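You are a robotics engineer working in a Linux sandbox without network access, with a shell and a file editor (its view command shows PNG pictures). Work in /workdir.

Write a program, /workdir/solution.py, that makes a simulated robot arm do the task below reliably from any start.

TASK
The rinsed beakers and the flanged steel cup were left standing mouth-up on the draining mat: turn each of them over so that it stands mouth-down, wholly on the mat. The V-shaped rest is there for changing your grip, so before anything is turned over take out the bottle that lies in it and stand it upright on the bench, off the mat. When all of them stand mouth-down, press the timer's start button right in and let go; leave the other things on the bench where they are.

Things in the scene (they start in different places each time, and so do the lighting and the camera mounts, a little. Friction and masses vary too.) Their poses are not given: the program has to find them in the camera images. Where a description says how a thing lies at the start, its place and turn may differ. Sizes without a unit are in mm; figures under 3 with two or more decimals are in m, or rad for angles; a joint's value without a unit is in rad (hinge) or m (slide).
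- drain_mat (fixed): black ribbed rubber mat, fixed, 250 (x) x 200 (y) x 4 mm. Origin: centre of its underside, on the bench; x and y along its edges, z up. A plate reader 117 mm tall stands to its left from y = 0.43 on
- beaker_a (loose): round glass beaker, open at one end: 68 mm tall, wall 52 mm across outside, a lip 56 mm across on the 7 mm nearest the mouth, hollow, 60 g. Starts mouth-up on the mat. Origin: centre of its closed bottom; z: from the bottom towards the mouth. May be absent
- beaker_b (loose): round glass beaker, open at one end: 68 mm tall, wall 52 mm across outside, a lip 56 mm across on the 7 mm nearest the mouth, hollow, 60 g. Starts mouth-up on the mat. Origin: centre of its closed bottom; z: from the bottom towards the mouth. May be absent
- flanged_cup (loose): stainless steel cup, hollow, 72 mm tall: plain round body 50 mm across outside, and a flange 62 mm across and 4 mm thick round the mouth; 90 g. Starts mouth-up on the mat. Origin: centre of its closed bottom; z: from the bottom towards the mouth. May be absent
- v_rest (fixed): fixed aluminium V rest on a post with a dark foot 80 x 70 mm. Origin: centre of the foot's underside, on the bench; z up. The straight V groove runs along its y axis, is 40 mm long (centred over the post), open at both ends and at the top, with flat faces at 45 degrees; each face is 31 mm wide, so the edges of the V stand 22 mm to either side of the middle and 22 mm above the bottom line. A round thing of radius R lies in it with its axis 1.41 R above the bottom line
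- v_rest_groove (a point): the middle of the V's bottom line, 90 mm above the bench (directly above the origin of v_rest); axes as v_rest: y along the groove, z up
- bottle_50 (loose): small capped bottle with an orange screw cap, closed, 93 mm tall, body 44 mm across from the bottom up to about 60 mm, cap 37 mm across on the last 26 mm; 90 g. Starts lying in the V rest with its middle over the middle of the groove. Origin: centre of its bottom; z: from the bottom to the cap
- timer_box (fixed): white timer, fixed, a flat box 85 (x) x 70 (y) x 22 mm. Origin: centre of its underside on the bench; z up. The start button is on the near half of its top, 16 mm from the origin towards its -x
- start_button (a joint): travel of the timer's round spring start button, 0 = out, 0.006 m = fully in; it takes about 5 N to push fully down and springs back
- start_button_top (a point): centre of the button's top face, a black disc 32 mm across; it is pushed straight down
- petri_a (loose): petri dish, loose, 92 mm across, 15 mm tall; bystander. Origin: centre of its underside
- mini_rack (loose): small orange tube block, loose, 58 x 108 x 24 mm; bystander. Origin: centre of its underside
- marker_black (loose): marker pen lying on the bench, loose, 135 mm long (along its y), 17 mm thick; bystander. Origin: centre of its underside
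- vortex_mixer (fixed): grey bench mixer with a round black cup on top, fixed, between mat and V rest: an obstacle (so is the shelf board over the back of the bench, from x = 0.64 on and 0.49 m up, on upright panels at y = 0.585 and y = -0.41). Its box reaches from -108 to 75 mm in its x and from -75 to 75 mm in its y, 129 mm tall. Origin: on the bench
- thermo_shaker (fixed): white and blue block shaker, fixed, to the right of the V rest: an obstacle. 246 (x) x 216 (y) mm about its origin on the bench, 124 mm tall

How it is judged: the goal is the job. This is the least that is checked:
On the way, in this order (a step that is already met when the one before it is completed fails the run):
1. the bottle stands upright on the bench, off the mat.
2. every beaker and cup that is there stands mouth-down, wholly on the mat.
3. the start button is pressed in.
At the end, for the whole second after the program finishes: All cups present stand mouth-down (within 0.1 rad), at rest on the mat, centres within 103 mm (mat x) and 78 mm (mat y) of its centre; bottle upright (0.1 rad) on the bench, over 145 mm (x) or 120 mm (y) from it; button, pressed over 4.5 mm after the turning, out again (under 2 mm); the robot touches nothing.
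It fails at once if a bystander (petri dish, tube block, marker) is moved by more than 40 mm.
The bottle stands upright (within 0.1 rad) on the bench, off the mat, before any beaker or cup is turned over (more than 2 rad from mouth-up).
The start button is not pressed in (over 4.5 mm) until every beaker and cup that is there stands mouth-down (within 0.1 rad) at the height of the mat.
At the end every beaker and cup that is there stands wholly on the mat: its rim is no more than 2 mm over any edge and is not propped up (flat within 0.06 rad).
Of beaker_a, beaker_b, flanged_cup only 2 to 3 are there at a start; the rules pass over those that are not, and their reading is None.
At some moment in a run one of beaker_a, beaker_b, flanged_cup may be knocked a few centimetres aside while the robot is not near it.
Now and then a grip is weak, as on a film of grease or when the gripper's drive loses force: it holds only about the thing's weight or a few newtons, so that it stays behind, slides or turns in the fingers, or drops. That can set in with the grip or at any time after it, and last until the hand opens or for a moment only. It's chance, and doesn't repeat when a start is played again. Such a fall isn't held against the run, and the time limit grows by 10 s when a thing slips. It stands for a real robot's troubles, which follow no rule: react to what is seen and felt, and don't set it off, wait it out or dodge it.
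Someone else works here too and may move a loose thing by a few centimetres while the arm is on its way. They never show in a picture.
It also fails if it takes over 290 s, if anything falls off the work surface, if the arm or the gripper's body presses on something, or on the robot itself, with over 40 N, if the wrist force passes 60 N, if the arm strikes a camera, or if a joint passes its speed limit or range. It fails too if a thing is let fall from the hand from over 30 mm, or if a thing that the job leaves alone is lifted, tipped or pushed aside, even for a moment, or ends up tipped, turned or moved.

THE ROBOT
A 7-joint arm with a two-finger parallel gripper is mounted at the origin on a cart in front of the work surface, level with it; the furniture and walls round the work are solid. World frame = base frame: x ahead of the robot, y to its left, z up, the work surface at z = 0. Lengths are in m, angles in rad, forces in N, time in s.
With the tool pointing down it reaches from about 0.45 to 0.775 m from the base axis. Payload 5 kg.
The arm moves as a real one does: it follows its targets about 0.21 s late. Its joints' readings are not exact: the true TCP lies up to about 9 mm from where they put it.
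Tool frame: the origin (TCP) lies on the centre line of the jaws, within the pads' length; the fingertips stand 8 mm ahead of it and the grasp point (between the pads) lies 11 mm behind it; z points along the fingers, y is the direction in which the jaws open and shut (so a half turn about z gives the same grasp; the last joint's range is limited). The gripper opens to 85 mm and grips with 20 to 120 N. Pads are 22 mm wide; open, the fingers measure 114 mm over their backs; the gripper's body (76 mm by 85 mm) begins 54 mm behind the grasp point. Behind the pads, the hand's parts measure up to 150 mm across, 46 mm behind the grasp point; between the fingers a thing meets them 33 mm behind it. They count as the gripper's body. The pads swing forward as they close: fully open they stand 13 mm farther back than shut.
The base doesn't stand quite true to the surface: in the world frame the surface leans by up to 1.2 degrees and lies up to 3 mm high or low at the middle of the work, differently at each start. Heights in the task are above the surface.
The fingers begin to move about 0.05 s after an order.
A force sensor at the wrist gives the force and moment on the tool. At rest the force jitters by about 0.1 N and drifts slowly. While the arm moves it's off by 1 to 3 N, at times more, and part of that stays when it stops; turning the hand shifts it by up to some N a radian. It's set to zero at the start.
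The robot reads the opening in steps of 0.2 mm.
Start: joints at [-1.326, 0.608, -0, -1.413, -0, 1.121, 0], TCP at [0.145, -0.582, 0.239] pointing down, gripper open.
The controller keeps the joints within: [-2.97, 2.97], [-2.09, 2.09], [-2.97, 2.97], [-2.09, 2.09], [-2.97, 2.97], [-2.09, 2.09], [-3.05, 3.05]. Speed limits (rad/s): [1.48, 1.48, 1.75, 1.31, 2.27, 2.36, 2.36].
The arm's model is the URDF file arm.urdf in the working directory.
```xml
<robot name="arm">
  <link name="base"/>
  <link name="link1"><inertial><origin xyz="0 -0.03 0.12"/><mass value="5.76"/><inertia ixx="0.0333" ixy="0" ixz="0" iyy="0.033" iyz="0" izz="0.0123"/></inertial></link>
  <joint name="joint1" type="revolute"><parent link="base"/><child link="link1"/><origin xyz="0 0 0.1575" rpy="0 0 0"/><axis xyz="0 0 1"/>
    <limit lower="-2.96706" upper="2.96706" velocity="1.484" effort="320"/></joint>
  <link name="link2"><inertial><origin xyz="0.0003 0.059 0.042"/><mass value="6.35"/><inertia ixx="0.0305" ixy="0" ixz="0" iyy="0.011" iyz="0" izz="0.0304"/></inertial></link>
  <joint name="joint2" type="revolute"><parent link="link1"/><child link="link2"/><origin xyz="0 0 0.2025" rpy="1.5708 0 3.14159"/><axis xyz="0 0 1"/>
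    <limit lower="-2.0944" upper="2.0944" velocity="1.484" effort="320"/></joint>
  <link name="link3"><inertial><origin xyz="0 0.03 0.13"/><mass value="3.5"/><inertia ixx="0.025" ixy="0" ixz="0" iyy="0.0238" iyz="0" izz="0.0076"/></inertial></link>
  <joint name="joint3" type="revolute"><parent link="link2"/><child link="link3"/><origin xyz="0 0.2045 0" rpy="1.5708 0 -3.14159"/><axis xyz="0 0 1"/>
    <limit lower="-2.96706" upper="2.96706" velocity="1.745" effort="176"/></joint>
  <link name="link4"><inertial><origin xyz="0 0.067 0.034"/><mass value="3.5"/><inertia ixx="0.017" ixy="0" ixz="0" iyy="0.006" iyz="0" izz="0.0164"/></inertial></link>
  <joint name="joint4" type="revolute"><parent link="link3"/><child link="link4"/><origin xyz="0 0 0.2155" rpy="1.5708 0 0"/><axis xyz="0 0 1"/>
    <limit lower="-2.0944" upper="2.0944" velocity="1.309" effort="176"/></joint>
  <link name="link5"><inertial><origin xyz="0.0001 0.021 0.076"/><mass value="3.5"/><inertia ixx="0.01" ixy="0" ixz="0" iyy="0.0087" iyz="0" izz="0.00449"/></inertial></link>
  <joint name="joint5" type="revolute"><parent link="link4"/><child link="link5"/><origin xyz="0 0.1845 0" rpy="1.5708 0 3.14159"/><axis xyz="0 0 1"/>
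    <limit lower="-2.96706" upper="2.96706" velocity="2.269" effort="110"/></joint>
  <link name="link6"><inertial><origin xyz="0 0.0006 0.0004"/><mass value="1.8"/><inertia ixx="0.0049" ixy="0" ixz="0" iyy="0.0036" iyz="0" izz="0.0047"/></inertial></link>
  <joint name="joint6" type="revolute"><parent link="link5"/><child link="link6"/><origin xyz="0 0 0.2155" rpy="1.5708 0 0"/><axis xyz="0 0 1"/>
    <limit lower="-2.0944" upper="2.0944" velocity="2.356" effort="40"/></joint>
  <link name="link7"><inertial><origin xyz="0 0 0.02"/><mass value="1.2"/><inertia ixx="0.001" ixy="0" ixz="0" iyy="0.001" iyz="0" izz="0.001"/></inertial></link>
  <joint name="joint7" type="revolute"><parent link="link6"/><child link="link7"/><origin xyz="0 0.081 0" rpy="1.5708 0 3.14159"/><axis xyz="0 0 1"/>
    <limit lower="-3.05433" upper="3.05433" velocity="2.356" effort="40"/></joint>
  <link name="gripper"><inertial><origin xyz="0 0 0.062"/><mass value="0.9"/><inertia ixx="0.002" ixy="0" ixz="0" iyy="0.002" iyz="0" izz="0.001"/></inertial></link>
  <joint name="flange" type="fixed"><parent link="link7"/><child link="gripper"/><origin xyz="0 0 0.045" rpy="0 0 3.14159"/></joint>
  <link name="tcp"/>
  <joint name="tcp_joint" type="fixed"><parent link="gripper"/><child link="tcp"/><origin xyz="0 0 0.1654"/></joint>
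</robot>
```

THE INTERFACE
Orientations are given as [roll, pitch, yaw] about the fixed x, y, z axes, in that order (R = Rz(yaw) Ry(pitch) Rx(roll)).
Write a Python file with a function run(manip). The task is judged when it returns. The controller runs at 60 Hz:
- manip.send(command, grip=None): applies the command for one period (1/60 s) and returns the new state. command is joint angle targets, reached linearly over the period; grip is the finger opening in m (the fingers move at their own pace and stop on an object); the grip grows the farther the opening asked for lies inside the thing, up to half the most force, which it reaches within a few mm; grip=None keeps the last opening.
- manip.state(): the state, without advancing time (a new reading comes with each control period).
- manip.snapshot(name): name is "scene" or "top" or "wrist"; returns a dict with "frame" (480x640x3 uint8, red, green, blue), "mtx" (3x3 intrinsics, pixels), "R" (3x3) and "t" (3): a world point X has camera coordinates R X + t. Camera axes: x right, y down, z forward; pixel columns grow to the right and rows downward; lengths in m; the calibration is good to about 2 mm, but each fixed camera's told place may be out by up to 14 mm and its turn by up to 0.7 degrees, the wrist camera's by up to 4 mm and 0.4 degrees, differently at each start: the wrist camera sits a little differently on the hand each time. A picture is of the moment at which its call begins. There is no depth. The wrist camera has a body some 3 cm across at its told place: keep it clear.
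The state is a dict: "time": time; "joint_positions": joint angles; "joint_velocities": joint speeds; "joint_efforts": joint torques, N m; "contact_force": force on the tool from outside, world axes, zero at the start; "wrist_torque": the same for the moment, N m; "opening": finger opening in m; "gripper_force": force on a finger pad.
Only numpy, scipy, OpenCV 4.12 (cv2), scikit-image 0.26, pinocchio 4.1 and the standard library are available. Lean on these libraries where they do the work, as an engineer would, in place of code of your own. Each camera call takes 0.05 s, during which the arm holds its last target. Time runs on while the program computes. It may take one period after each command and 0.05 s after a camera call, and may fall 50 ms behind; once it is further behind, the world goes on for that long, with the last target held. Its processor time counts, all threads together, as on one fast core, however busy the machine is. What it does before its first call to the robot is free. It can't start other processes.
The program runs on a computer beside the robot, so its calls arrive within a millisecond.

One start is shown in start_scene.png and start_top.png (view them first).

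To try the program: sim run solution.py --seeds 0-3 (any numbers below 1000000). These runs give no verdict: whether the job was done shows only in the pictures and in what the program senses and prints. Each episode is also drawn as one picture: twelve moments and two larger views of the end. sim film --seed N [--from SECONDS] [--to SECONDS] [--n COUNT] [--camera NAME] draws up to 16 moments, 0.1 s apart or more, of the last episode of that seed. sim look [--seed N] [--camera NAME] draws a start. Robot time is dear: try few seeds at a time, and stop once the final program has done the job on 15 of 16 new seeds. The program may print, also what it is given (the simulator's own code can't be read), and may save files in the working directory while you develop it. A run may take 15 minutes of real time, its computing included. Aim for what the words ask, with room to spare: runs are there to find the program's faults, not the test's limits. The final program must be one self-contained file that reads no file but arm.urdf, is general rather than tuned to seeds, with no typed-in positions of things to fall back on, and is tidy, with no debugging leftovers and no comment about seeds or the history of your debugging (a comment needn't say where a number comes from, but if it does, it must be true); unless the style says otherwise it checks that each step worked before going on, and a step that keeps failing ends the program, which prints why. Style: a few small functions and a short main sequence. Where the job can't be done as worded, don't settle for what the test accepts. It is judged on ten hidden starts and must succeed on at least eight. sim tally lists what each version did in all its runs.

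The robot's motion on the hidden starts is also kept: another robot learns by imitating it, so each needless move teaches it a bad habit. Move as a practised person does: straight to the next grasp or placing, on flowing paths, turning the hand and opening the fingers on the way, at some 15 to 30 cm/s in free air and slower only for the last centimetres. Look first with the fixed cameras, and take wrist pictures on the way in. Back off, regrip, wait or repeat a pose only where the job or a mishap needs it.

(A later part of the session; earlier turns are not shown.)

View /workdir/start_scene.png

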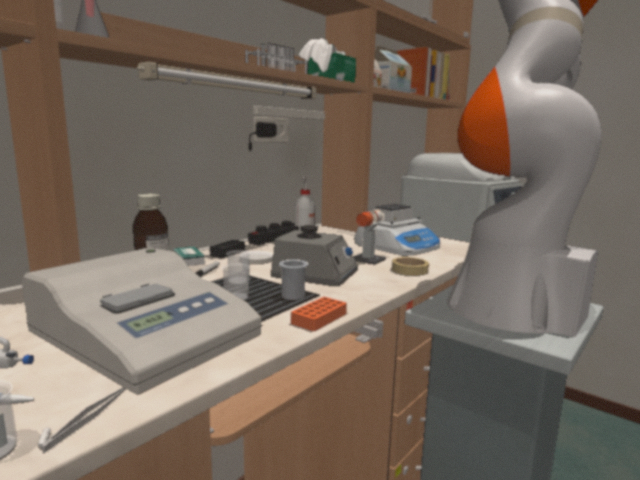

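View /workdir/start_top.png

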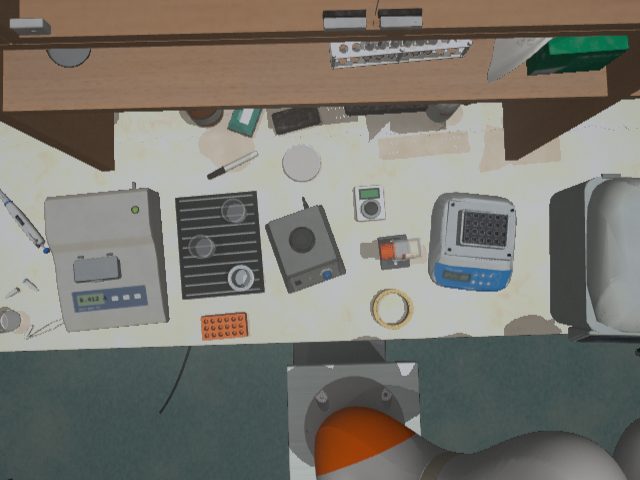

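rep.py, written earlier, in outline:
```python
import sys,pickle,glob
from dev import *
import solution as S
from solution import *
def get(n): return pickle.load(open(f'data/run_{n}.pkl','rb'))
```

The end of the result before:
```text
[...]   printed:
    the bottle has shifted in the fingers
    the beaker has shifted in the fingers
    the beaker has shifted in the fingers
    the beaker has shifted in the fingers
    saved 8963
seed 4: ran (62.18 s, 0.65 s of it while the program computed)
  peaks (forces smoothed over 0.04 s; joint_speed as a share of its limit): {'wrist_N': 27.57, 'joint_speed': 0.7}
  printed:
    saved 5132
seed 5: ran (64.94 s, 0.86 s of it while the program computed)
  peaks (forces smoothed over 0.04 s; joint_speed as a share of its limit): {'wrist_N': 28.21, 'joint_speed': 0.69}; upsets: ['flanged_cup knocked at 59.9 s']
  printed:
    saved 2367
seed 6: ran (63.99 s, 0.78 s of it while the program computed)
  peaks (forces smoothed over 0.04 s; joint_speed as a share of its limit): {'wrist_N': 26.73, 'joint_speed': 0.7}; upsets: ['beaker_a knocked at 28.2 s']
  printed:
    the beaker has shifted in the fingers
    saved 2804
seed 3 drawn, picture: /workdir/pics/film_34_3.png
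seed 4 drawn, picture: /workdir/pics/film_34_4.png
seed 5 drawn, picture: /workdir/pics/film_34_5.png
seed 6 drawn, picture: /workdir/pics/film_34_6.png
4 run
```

```bash
cd /workdir; cat > fin.py <<'E'
from rep import *
ims=[]
for n in sys.argv[1:]:
    r=get(n); t,s=r['shots'][-3][2]['frame'],r['shots'][-2][2]['frame']
    im=np.hstack([cv2.resize(t[120:320,165:535,::-1],(555,300),interpolation=cv2.INTER_CUBIC),cv2.resize(s[205:325,195:355,::-1],(400,300),interpolation=cv2.INTER_CUBIC)]); cv2.putText(im,n,(5,20),0,.7,(0,0,255),2); ims.append(im)
sheet(ims,2,'o3.png')
E
python fin.py 8963 5132 2367 2804; for n in 2804 2367; do python rep.py $n | sed 's/np.float64//g' | grep -v "out True\|out $"; done;  python rep.py 8963 | sed 's/np.float64//g'
```

View /workdir/o3.png

```text
  3.29    #2 wrist V rest 0.50 d [-3.4 -2.7  4.7] rot [0.  0.  0.8] at [ 482.1 -122.9    4.7]
  3.29    #2 wrist bottle 0.68 d [4.8 4.2 1.8] rot [ 0.  0. -0.] at [ 486.9 -118.7  127.6]
  7.14    #3 wrist bottle 0.64 d [0.7 0.4 0.1] rot [ 0.2 -0.4  0. ] at [651.3 -45.4 133.3]
  9.34    #4 wrist bottle 0.71 d [ 0.7  1.6 -0.6] rot [0. 0. 0.] at [697.2 -31.2  48.1]
 13.28    #6 top steel cup 0.74 d [-0.  -0.1  0. ] rot [0. 0. 0.] at [380.7 260.5  44.7]
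 13.28    #6 top steel cup 0.57 d [-0. -0.  0.] rot [0. 0. 0.] at [538.8 248.1  44.7]
 13.28    #6 top beaker 0.60 d [-0.1 -0.2  0. ] rot [0. 0. 0.] at [441.8 358.2  44.7]
 13.28    #5 wrist beaker 0.56 d [11.2  5.6 -7.3] rot [0. 0. 0.] at [550.  253.7  37.4]
 13.28    #5 wrist steel cup 0.44 d [ 10.7   8.3 -11.2] rot [0. 0. 0.] at [549.5 256.5  33.6]
 17.47 check_grip out False
 17.47    #7 wrist beaker 0.65 d [-1.9 -6.2  2.2] rot [ 1.5 -0.5 -0. ] at [ 463.4 -154.6  221. ]
 17.88    #8 wrist beaker 0.63 d [0.  0.  0.1] rot [ 0. -0.  0.] at [ 464.3 -165.4  206.4]
 17.88    #8 wrist empty V 0.76 d [ 2.   0.2 -1.6] rot [ 0.  0. -0.] at [ 484.1 -122.6    3.1]
 19.48    #9 wrist beaker 0.64 d [-0.2  0.1  0.1] rot [ 0.  0. -0.] at [ 483.9 -122.6  130.1]
 19.48    #10 top steel cup 0.73 d [0. 0. 0.] rot [0. 0. 0.] at [391.9 266.1  37.4]
 19.48    #10 top beaker 0.68 d [0.2 0.2 0. ] rot [0. 0. 0.] at [453.3 364.   37.4]
 21.49    #11 wrist V rest 0.64 d [-1.4  1.1  1.3] rot [ 0.  0. -0.] at [ 482.6 -121.5    4.4]
 21.49    #11 wrist beaker 0.60 d [ 1.7 -0.3  0.1] rot [ 0.  0. -0.] at [ 484.4 -121.8  131.3]
 25.29    #12 wrist beaker 0.53 d [-0.1  0.5 -3.3] rot [ 0.2  0.1 -0. ] at [517.4 288.  123.2]
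 26.69    #13 wrist beaker 0.58 d [-0.5  0.5  1.6] rot [0. 0. 0.] at [545.5 263.   43. ]
 28.04    #15 top steel cup 0.73 d [ 0. -0.  0.] rot [0. 0. 0.] at [391.9 266.1  37.4]
 28.04    #15 top beaker 0.62 d [ 1.7 -1.6  0. ] rot [0. 0. 0.] at [547.2 261.4  43. ]
 28.04    #15 top beaker 0.68 d [-0.1 -0.   0. ] rot [0. 0. 0.] at [453.2 364.   37.4]
 28.04    #14 wrist beaker 0.53 d [-5.8  2.   8.7] rot [0. 0. 0.] at [386.1 268.   46.1]
 28.04    #14 wrist steel cup 0.69 d [-2.   1.4  7.6] rot [0. 0. 0.] at [389.9 267.5  45. ]
 32.12    #16 wrist steel cup 0.60 d [-0.1 -1.5  0.8] rot [ 0.3 -0.1 -0. ] at [ 464.1 -136.4  229.9]
 32.12    #16 wrist empty V 0.80 d [ 2.6 -0.5 -0.6] rot [ 0.  0. -0.] at [ 485.3 -122.     3.8]
 33.56    #17 wrist steel cup 0.63 d [-2.  -0.1 -1.9] rot [ 0. -0.  0.] at [ 483.2 -122.3  137.6]
 33.56    #18 top beaker 0.61 d [10.3 42.1  0. ] rot [0. 0. 0.] at [555.5 304.9  50.5]
 33.56    #18 top beaker 0.68 d [-0.  -0.1  0. ] rot [0. 0. 0.] at [451.2 365.3  45. ]
 35.42    #19 wrist V rest 0.68 d [-2.5  0.1  1.4] rot [ 0.  0. -0.] at [ 482.7 -121.9    5.2]
 35.42    #19 wrist steel cup 0.71 d [0.8 0.1 0.7] rot [ 0.  0. -0.] at [ 483.5 -121.8  139. ]
 39.52    #20 wrist steel cup 0.61 d [ 0.1 -0.1 -0.7] rot [ 0.2  0.3 -0. ] at [342.7 283.8 121. ]
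 41.18    #21 wrist steel cup 0.59 d [ 1.1 -0.3 -1.1] rot [0. 0. 0.] at [385.4 264.9  44.8]
 45.05    #23 top steel cup 0.64 d [-4.3  0.8  0. ] rot [0. 0. 0.] at [381.1 265.7  44.8]
 45.05    #23 top beaker 0.62 d [0.2 0.  0. ] rot [0. 0. 0.] at [555.7 304.9  50.5]
 45.05    #23 top beaker 0.69 d [ 0. -0.  0.] rot [0. 0. 0.] at [451.2 365.3  45. ]
 45.05    #22 wrist beaker 0.68 d [ 2.1 -7.  -2.6] rot [0. 0. 0.] at [453.3 358.3  42.4]
 45.05    #22 wrist steel cup 0.48 d [ 2.1 -9.  -9.3] rot [0. 0. 0.] at [453.3 356.3  35.7]
 49.36    #24 wrist beaker 0.62 d [-0.2 -1.3  0.5] rot [ 1.6 -0.4  0.2] at [ 462.3 -145.8  216.4]
 49.36    #24 wrist empty V 0.77 d [ 1.8  0.  -2.5] rot [ 0.  0. -0.] at [ 484.6 -121.9    2.7]
 50.77    #25 wrist beaker 0.62 d [-1.6 -1.5 -3.4] rot [ 0.  0. -0.] at [ 482.8 -123.7  129.6]
 50.77    #26 top steel cup 0.73 d [ 4.2 -1.1  0. ] rot [0. 0. 0.] at [387.3 257.6  42.1]
 50.77    #26 top beaker 0.63 d [0.1 0.  0. ] rot [0. 0. 0.] at [557.9 297.9  47.9]
 52.85    #27 wrist V rest 0.63 d [-1.9  0.6  1.9] rot [ 0.  0. -0.] at [ 482.7 -121.2    4.6]
 52.85    #27 wrist beaker 0.58 d [ 1.2 -1.6 -0.2] rot [ 0.  0. -0.] at [ 483.9 -122.8  131.1]
 56.53    #28 wrist beaker 0.58 d [-0.4 -0.4  0. ] rot [0.4 0.  0. ] at [450.1 302.3 127.3]
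 58.28    #29 wrist beaker 0.55 d [-0.4 -0.3 -0.2] rot [0. 0. 0.] at [446.8 357.3  40.7]
 60.32    #30 wrist timer 0.72 d [ 5.2 -0.5  2.5] rot [ 0.  0. -0.] at [589.1 -17.8   7.2]
 60.32    #31 top steel cup 0.73 d [-0.1  0.1  0. ] rot [0. 0. 0.] at [387.2 257.7  42.1]
 60.32    #31 top beaker 0.61 d [-0.4 -0.1  0. ] rot [0. 0. 0.] at [557.5 297.8  47.9]
 60.32    #31 top beaker 0.62 d [ 0.1 -0.6  0. ] rot [0. 0. 0.] at [446.9 356.7  40.7]
 62.42    #32 top steel cup 0.73 d [0. 0. 0.] rot [0. 0. 0.] at [387.2 257.7  42.1]
 62.42    #32 top beaker 0.62 d [0.7 0.5 0. ] rot [0. 0. 0.] at [558.3 298.4  47.9]
 62.42    #32 top beaker 0.62 d [-0.1  0.   0. ] rot [0. 0. 0.] at [446.8 356.7  40.7]
peaks [((9.09), [-5.0, -1.0, 17.0]), ((14.73), [-5.0, 5.0, 13.0]), ((19.23), [-11.0, -8.0, 34.0]), ((22.76), [5.0, 2.0, 15.0]), ((26.44), [-11.0, 5.0, 30.0]), ((29.32), [-15.0, 4.0, 22.0]), ((33.34), [-3.0, -3.0, 24.0]), ((36.68), [8.0, 7.0, 21.0]), ((40.97), [3.0, 0.0, 15.0]), ((46.44), [-8.0, -15.0, 31.0]), ((50.52), [-9.0, -4.0, 19.0]), ((54.12), [7.0, 1.0, 14.0]), ((58.03), [-6.0, -15.0, 29.0]), ((61.95), [-11.0, -4.0, 28.0])]
  3.29    #2 wrist V rest 0.61 d [ 7.1 -9.9 -4.7] rot [0.  0.  1.4] at [ 539.  -117.    -4.7]
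  3.29    #2 wrist bottle 0.72 d [-0.8  3.5  6.1] rot [ 0.  0. -0.] at [ 538.2 -113.6  122.5]
  6.69    #3 wrist bottle 0.59 d [-0.  -0.5  1.3] rot [ 0.1 -0.   0. ] at [ 431.2 -109.   115.1]
  8.57    #4 wrist bottle 0.71 d [-0.2 -0.5  1.5] rot [0. 0. 0.] at [447.  -60.4  45.4]
 12.64    #6 top beaker 0.62 d [-0.1  0.2  0. ] rot [0. 0. 0.] at [546.8 259.1  35.3]
 12.64    #6 top beaker 0.65 d [-0.1  0.9  0. ] rot [0. 0. 0.] at [386.8 254.4  35.3]
 12.64    #6 top steel cup 0.67 d [-0.  0.  0.] rot [0. 0. 0.] at [475.8 352.4  35.3]
 12.64    #5 wrist beaker 0.61 d [-5.1  8.6  5.5] rot [0. 0. 0.] at [381.6 262.9  40.8]
 12.64    #5 wrist steel cup 0.51 d [  3.8   4.4 -10.3] rot [0. 0. 0.] at [390.5 258.7  25. ]
 16.83    #7 wrist beaker 0.53 d [ 0.9  1.3 -0.6] rot [2.2 0.6 0.3] at [ 527.5 -132.6  208.7]
 16.83    #7 wrist empty V 0.78 d [-2.4  1.4  2.2] rot [ 0.  0. -0.] at [ 536.6 -115.6   -2.6]
 18.48    #8 wrist beaker 0.58 d [ 0.  -1.3 -0.4] rot [ 0. -0.  0.] at [ 536.6 -117.   123.2]
 18.48    #9 top beaker 0.62 d [-0.3  0.   0. ] rot [0. 0. 0.] at [541.4 267.7  40.8]
 18.48    #9 top steel cup 0.67 d [ 0. -0.  0.] rot [0. 0. 0.] at [470.7 361.   40.8]
 20.34    #10 wrist V rest 0.60 d [ 2.3 -0.3  0.8] rot [ 0.  0. -0.] at [ 538.9 -116.    -1.8]
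 20.34    #10 wrist beaker 0.61 d [-0.2 -3.3 -0.8] rot [ 0.  0. -0.] at [ 538.8 -119.2  124.2]
 24.48    #11 wrist beaker 0.56 d [ 0.2  0.3 -2.1] rot [ 0.2  0.2 -0. ] at [357.7 287.4 122.3]
 26.14    #12 wrist beaker 0.53 d [ 3.3 -1.4 -6.6] rot [0. 0. 0.] at [392.3 263.6  33.8]
 27.31    #14 top beaker 0.62 d [0.5 0.4 0. ] rot [0. 0. 0.] at [541.9 268.1  40.8]
 27.31    #14 top beaker 0.69 d [-4.4  1.5  0. ] rot [0. 0. 0.] at [387.9 265.1  33.8]
 27.31    #14 top steel cup 0.41 d [ 20.8 -45.    0. ] rot [0. 0. 0.] at [491.5 316.   40.8]
 27.31    #13 wrist beaker 0.61 d [1.  1.  1.5] rot [0. 0. 0.] at [542.8 269.1  42.3]
 27.31    #13 wrist steel cup 0.51 d [  7.5  -1.6 -11.7] rot [0. 0. 0.] at [549.4 266.5  29.1]
 31.43    #15 wrist beaker 0.65 d [-0.4  1.9  1.2] rot [-1.4 -0.3 -0.1] at [523.5 -55.3 209. ]
 31.43    #15 wrist empty V 0.80 d [-1.1  1.5  1.1] rot [ 0.  0. -0.] at [ 537.9 -114.5   -0.6]
 33.04    #16 wrist beaker 0.64 d [-1.   1.3  0.7] rot [ 0.  0. -0.] at [ 536.9 -113.2  126.5]
 33.04    #17 top beaker 0.68 d [-0.6 -0.2  0. ] rot [0. 0. 0.] at [388.3 265.9  35.3]
 33.04    #17 top steel cup 0.67 d [-0. -0.  0.] rot [0. 0. 0.] at [471.6 362.   42.3]
 35.02    #18 wrist V rest 0.67 d [-2.2  0.7 -1.6] rot [ 0.  0. -0.] at [ 535.7 -113.8   -2.2]
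 35.02    #18 wrist beaker 0.55 d [-0.6 -0.3 -0.8] rot [ 0.  0. -0.] at [ 535.1 -114.1  123.7]
 39.25    #19 wrist beaker 0.52 d [ 0.   0.6 -1.8] rot [1.8 2.8 0.1] at [504.6 277.7 120.8]
 40.87    #20 wrist beaker 0.54 d [-0.1 -0.5 -1.6] rot [0. 0. 0.] at [549.8 260.9  41.1]
 44.60    #22 top beaker 0.54 d [1.5 0.4 0. ] rot [0. 0. 0.] at [551.3 261.4  41.1]
 44.60    #22 top beaker 0.66 d [ 0.4 -0.5  0. ] rot [0. 0. 0.] at [388.7 265.4  35.3]
 44.60    #22 top steel cup 0.67 d [ 0. -0.  0.] rot [0. 0. 0.] at [471.6 362.   42.3]
 44.60    #21 wrist beaker 0.51 d [ 2.3 -5.  -2. ] rot [0. 0. 0.] at [473.9 357.   40.3]
 44.60    #21 wrist steel cup 0.68 d [ 0.8 -4.4  1.3] rot [0. 0. 0.] at [472.5 357.6  43.6]
 48.42    #23 wrist steel cup 0.56 d [-0.4  0.2 -1.2] rot [0.5 0.2 0. ] at [517.2 -52.3 204.9]
 48.42    #23 wrist empty V 0.44 d [ 2.6 -2.   0.4] rot [ 0.  0. -0.] at [ 538.3 -115.8   -1.8]
 49.78    #24 wrist steel cup 0.55 d [-1.7  0.9 -1.4] rot [ 0.  0. -0.] at [ 536.5 -114.6  133.4]
 49.78    #25 top beaker 0.61 d [-0.2  0.5  0. ] rot [0. 0. 0.] at [550.4 257.   42.4]
 49.78    #25 top beaker 0.68 d [0.2 0.7 0. ] rot [0. 0. 0.] at [389.8 261.7  36.6]
 52.02    #26 wrist V rest 0.66 d [ -1.7  10.5 -10.1] rot [ 0.  0. -0.] at [ 536.6 -105.3  -12. ]
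 52.02    #26 wrist steel cup 0.70 d [-0.8 -6.9  6.5] rot [ 0.  0. -0.] at [ 535.8 -112.2  127.6]
 56.27    #27 wrist steel cup 0.58 d [-3.   1.2  0.8] rot [0.2 0.7 0. ] at [439.2 332.8 118.8]
 57.93    #28 wrist steel cup 0.59 d [-3.8 -0.2  0.7] rot [0. 0. 0.] at [489.3 338.5  45.1]
 61.30    #29 wrist timer 0.66 d [-0.8  2.1  8.3] rot [ 0.  0. -0.] at [582.    4.    3.6]
 61.30    #30 top beaker 0.61 d [-1.  -0.1  0. ] rot [0. 0. 0.] at [549.5 256.9  42.4]
 61.30    #30 top beaker 0.67 d [-0.5 -0.2  0. ] rot [0. 0. 0.] at [389.3 261.5  36.6]
 61.30    #30 top steel cup 0.73 d [ 12.8 -31.5   0. ] rot [0. 0. 0.] at [502.2 307.   45.1]
 63.37    #31 top beaker 0.61 d [-0.  -0.1  0. ] rot [0. 0. 0.] at [549.5 256.8  42.4]
 63.37    #31 top beaker 0.67 d [0.1 0.1 0. ] rot [0. 0. 0.] at [389.4 261.7  36.6]
 63.37    #31 top steel cup 0.72 d [-0.3  0.   0. ] rot [0. 0. 0.] at [501.9 307.   45.1]
peaks [((8.32), [-6.0, -9.0, 30.0]), ((13.97), [-7.0, 1.0, 14.0]), ((18.23), [-8.0, -8.0, 27.0]), ((21.64), [-1.0, 10.0, 19.0]), ((25.89), [-2.0, -1.0, 16.0]), ((28.64), [-14.0, -0.0, 24.0]), ((32.79), [-8.0, 5.0, 23.0]), ((36.32), [-17.0, -13.0, 7.0]), ((40.62), [-12.0, 0.0, 23.0]), ((45.95), [-6.0, -16.0, 24.0]), ((49.57), [-12.0, 12.0, 33.0]), ((53.33), [-3.0, -14.0, 28.0]), ((57.72), [-13.0, -4.0, 22.0]), ((62.9), [-7.0, -6.0, 30.0])]
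  3.24    #2 wrist V rest 0.62 d [ 3.   4.1 -0.5] rot [ 0.  -0.  -0.3] at [440.6 -55.8  -0.5]
  3.24    #2 wrist bottle 0.74 d [-1.5  2.6  2.5] rot [ 0. -0.  0.] at [439.1 -53.3 123.1]
  4.56 pick out 
  7.22 check_grip out False
  7.22    #3 wrist bottle 0.58 d [ 5.2 -4.  -2.9] rot [-2.6 -2.7  0.2] at [ 621.8 -127.4  117.5]
  7.71 check_grip out True
  7.71    #4 wrist bottle 0.58 d [ 0.2 -0.  -0.4] rot [0.1 0.1 0. ] at [ 628.2 -133.3  112.6]
  9.31 press_down out True
  9.61 put_down out 
  9.61    #5 wrist bottle 0.72 d [-3.8  1.6  4.8] rot [0. 0. 0.] at [ 659.2 -164.2   52.5]
 12.01    #7 top steel cup 0.49 d [ 44.8 -26.7   0. ] rot [0. 0. 0.] at [405.7 227.   39.5]
 12.01    #7 top beaker 0.57 d [-2.2  1.6  0. ] rot [0. 0. 0.] at [446.1 350.1  39.5]
 12.01    #7 top beaker 0.61 d [0.5 0.5 0. ] rot [0. 0. 0.] at [534.8 249.7  39.5]
 12.01    #6 wrist beaker 0.65 d [1.8 6.3 2.6] rot [0. 0. 0.] at [536.6 256.   42. ]
 12.01    #6 wrist steel cup 0.45 d [ 2.3  8.1 -5.6] rot [0. 0. 0.] at [537.  257.8  33.9]
 13.47 pick out 
 16.08 check_grip out True
 16.08    #8 wrist beaker 0.62 d [ 0.1 -0.3  0.2] rot [ 1.2  0.  -0. ] at [440.3 -86.  216.3]
 16.08    #8 wrist empty V 0.74 d [-2.2 -0.4 -1.3] rot [ 0.  0. -0.] at [438.3 -56.2  -1.9]
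 17.52 press_down out True
 17.82 put_down out 
 17.82    #9 wrist beaker 0.64 d [-1.5 -0.1  1.4] rot [ 0. -0.  0.] at [436.8 -56.4 124.5]
 17.82    #10 top steel cup 0.69 d [-0.3  0.   0. ] rot [0. 0. 0.] at [362.3 260.1  42. ]
 17.82    #10 top beaker 0.64 d [ 2.2 -1.6  0. ] rot [0. 0. 0.] at [450.1 354.9  42. ]
 19.67    #11 wrist V rest 0.62 d [1.9 1.  1.9] rot [ 0.  0. -0.] at [440.2 -55.2   0.1]
 19.67    #11 wrist beaker 0.57 d [-2.4 -0.2 -1.1] rot [ 0. -0.  0.] at [437.8 -55.4 125.8]
 20.98 pick out 
 23.48 check_grip out True
 23.48    #12 wrist beaker 0.57 d [ 0.4  0.3 -0.3] rot [-0.5 -0.1  0. ] at [516.3 302.  125.6]
 24.93 press_down out True
 25.23 put_down out 
 25.23    #13 wrist beaker 0.53 d [ 0.2 -1.9 -4.3] rot [0. 0. 0.] at [532.6 261.8  36.1]
 26.77    #15 top steel cup 0.69 d [-0.  0.  0.] rot [0. 0. 0.] at [362.3 260.1  42. ]
 26.77    #15 top beaker 0.64 d [ 0.2 -0.   0. ] rot [0. 0. 0.] at [450.3 354.9  42. ]
 26.77    #15 top beaker 0.65 d [-0.6  3.8  0. ] rot [0. 0. 0.] at [532.  265.5  36.1]
 26.77    #14 wrist beaker 0.55 d [ 0.5  3.6 -6.4] rot [0. 0. 0.] at [362.8 263.7  35.6]
 26.77    #14 wrist steel cup 0.68 d [-0.2  1.5 -3.6] rot [0. 0. 0.] at [362.1 261.6  38.5]
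 28.19 pick out 
 30.71 check_grip out True
 30.71    #16 wrist steel cup 0.51 d [-0.1 -0.6 -0.3] rot [-0.7 -0.   0. ] at [435.4 -76.9 217.6]
 30.71    #16 wrist steel cup 0.51 d [ 0.  -0.5 -0.2] rot [-0.1 -0.   0. ] at [435.6 -76.8 217.6]
 30.71    #16 wrist empty V 0.75 d [-1.6 -0.9 -1.6] rot [ 0.  0. -0.] at [438.6 -56.2  -1.5]
 31.92 press_down out True
 32.18 put_down out 
 32.18    #17 wrist steel cup 0.54 d [-1.7 -1.2 -2.4] rot [ 0.  0. -0.] at [437.  -57.6 132.1]
 32.18    #18 top beaker 0.64 d [0. 0. 0.] rot [0. 0. 0.] at [450.1 356.4  38.5]
 32.18    #18 top beaker 0.65 d [ 0.1 -0.1  0. ] rot [0. 0. 0.] at [531.9 266.9  32.5]
 33.99    #19 wrist V rest 0.62 d [1.5 0.5 0.6] rot [ 0.  0. -0.] at [440.2 -55.6  -0.9]
 33.99    #19 wrist steel cup 0.68 d [-3.4 -2.7 -1.2] rot [ 0. -0.  0.] at [436.8 -58.4 131.1]
 35.29 pick out 
 37.89 check_grip out True
 37.89    #20 wrist steel cup 0.61 d [-1.2  2.1  1. ] rot [ 0.4  0.4 -0. ] at [342.6 293.  123.9]
 39.42 press_down out True
 39.69 put_down out 
 39.69    #21 wrist steel cup 0.61 d [-2.6  1.   0.4] rot [0. 0. 0.] at [369.6 265.3  38. ]
 43.39    #23 top steel cup 0.46 d [12.6 31.   0. ] rot [0. 0. 0.] at [382.2 296.3  38. ]
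 43.39    #23 top beaker 0.63 d [-0.1  0.2  0. ] rot [0. 0. 0.] at [449.9 356.6  38.5]
 43.39    #23 top beaker 0.38 d [16.3 44.9  0. ] rot [0. 0. 0.] at [548.1 311.9  32.5]
 43.39    #22 wrist beaker 0.61 d [-0.1 -6.9 -1.5] rot [0. 0. 0.] at [449.8 349.6  37. ]
 43.39    #22 wrist steel cup 0.49 d [-0.  -4.4 -6.9] rot [0. 0. 0.] at [449.9 352.1  31.6]
 44.83 pick out 
 47.52 check_grip out True
 47.52    #24 wrist beaker 0.60 d [ 1.  -1.1 -0.2] rot [1.  0.1 0.1] at [443.3 -85.3 209.7]
 47.52    #24 wrist empty V 0.72 d [-2.3 -0.3 -1.5] rot [ 0.  0. -0.] at [437.9 -55.9  -2.4]
 48.72 press_down out True
 49.02 put_down out 
 49.02    #25 wrist beaker 0.60 d [-0.5 -1.3 -0.9] rot [ 0. -0.  0.] at [437.4 -57.3 125.2]
 49.02    #26 top steel cup 0.61 d [-18.5  45.    0. ] rot [0. 0. 0.] at [351.  303.4  36.5]
 49.02    #26 top beaker 0.64 d [0.  0.2 0. ] rot [0. 0. 0.] at [531.8 260.3  31. ]
 50.95    #27 wrist V rest 0.48 d [-0.7 -8.2 -8.5] rot [ 0.  0. -0.] at [437.2 -64.1 -10.8]
 50.95    #27 wrist beaker 0.56 d [-2.7 -0.9  0.7] rot [ 0. -0.  0.] at [434.6 -65.  116.6]
 52.35 pick out 
 54.62 check_grip out False
 54.62    #28 wrist beaker 0.48 d [-2.  -7.2  2.7] rot [-0.5  0.  -0. ] at [463.7 297.  124.6]
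 54.62    #28 wrist beaker 0.44 d [-0.5 -7.7  8.6] rot [-1.  0. -0.] at [465.2 296.4 130.5]
 55.21 check_grip out False
 55.21    #29 wrist beaker 0.46 d [1.  0.6 7.1] rot [ 4.1 -0.5  0.1] at [465.6 311.3 117.2]
 55.21    #29 wrist beaker 0.45 d [-0.   0.1  3.2] rot [-5.   0.6 -0.1] at [465.  314.2 111.6]
 55.82 check_grip out False
 55.82    #30 wrist beaker 0.48 d [-0.5  2.7 -4.8] rot [ 2.2 -0.3  0. ] at [464.1 318.3 108.1]
 55.82    #30 wrist beaker 0.47 d [-0.3 -2.1 -3.9] rot [-5.2  0.8 -0.1] at [464.3 313.6 108.9]
 57.29 press_down out True
 57.59 put_down out 
 57.59    #31 wrist beaker 0.44 d [-0.8 -8.  -3.1] rot [0. 0. 0.] at [470.7 349.9  32.9]
 59.74 press_button out False
 59.74    #32 wrist timer 0.72 d [-2.  -0.2  6. ] rot [ 0.  0. -0.] at [576.5 -45.8   5.5]
 59.74    #33 top steel cup 0.68 d [3.8 3.8 0. ] rot [0. 0. 0.] at [354.8 307.2  36.5]
 59.74    #33 top beaker 0.63 d [-0.5  0.8  0. ] rot [0. 0. 0.] at [470.2 350.6  32.9]
 59.74    #33 top beaker 0.64 d [-0.1 -0.1  0. ] rot [0. 0. 0.] at [531.7 260.2  31. ]
 61.80    #35 top steel cup 0.67 d [ 0. -0.  0.] rot [0. 0. 0.] at [354.8 307.2  36.5]
 61.80    #35 top beaker 0.63 d [-0.5 -0.   0. ] rot [0. 0. 0.] at [469.7 350.6  32.9]
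 61.80    #35 top beaker 0.53 d [-0.2 -0.7  0. ] rot [0. 0. 0.] at [531.6 259.5  31. ]
 61.80    #34 wrist steel cup 0.70 d [-0.2  1.5 -4. ] rot [0. 0. 0.] at [354.6 308.7  32.5]
 63.17 pick out 
 64.13 check_grip out True
 64.13    #36 wrist steel cup 0.58 d [-0.6 -1.2  2.3] rot [-1.  -0.4 -0. ] at [383.8 276.  110.9]
 65.60 press_down out True
 65.87 put_down out 
 65.87    #37 wrist steel cup 0.62 d [-1.1 -1.7  2.4] rot [0. 0. 0.] at [370.5 317.2  35.8]
 68.02    #38 wrist timer 0.74 d [-0.1 -0.1 -1.9] rot [ 0.  0. -0.] at [576.3 -45.9   3.6]
 68.02    #39 top steel cup 0.74 d [-0.3  0.9  0. ] rot [0. 0. 0.] at [370.2 318.1  35.8]
 68.02    #39 top beaker 0.64 d [0.4 0.  0. ] rot [0. 0. 0.] at [470.  352.2  28.9]
 68.02    #39 top beaker 0.65 d [ 0.  -0.6  0. ] rot [0. 0. 0.] at [531.6 261.1  27.1]
 69.50 press_down out True
 70.02 press_button out True
 70.02    #40 top steel cup 0.74 d [0.2 0.  0. ] rot [0. 0. 0.] at [370.3 318.1  35.8]
 70.02    #40 top beaker 0.63 d [ 0.1 -0.   0. ] rot [0. 0. 0.] at [470.  352.2  28.9]
 70.02    #40 top beaker 0.65 d [-0.1  0.8  0. ] rot [0. 0. 0.] at [531.5 261.9  27.1]
peaks [((9.36), [-6.0, 3.0, 20.0]), ((13.43), [-4.0, 7.0, 28.0]), ((17.57), [-10.0, -7.0, 28.0]), ((20.95), [9.0, 10.0, 21.0]), ((24.98), [-4.0, 1.0, 19.0]), ((28.16), [-17.0, 11.0, 27.0]), ((31.97), [-5.0, -10.0, 28.0]), ((35.24), [27.0, 9.0, 12.0]), ((39.48), [-9.0, 2.0, 28.0]), ((44.8), [1.0, -11.0, 23.0]), ((48.77), [-7.0, -4.0, 17.0]), ((52.3), [61.0, 1.0, 26.0]), ((57.34), [-8.0, -12.0, 29.0]), ((63.13), [8.0, -12.0, 28.0]), ((65.65), [-3.0, -20.0, 39.0]), ((69.55), [-12.0, -2.0, 36.0])]
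```

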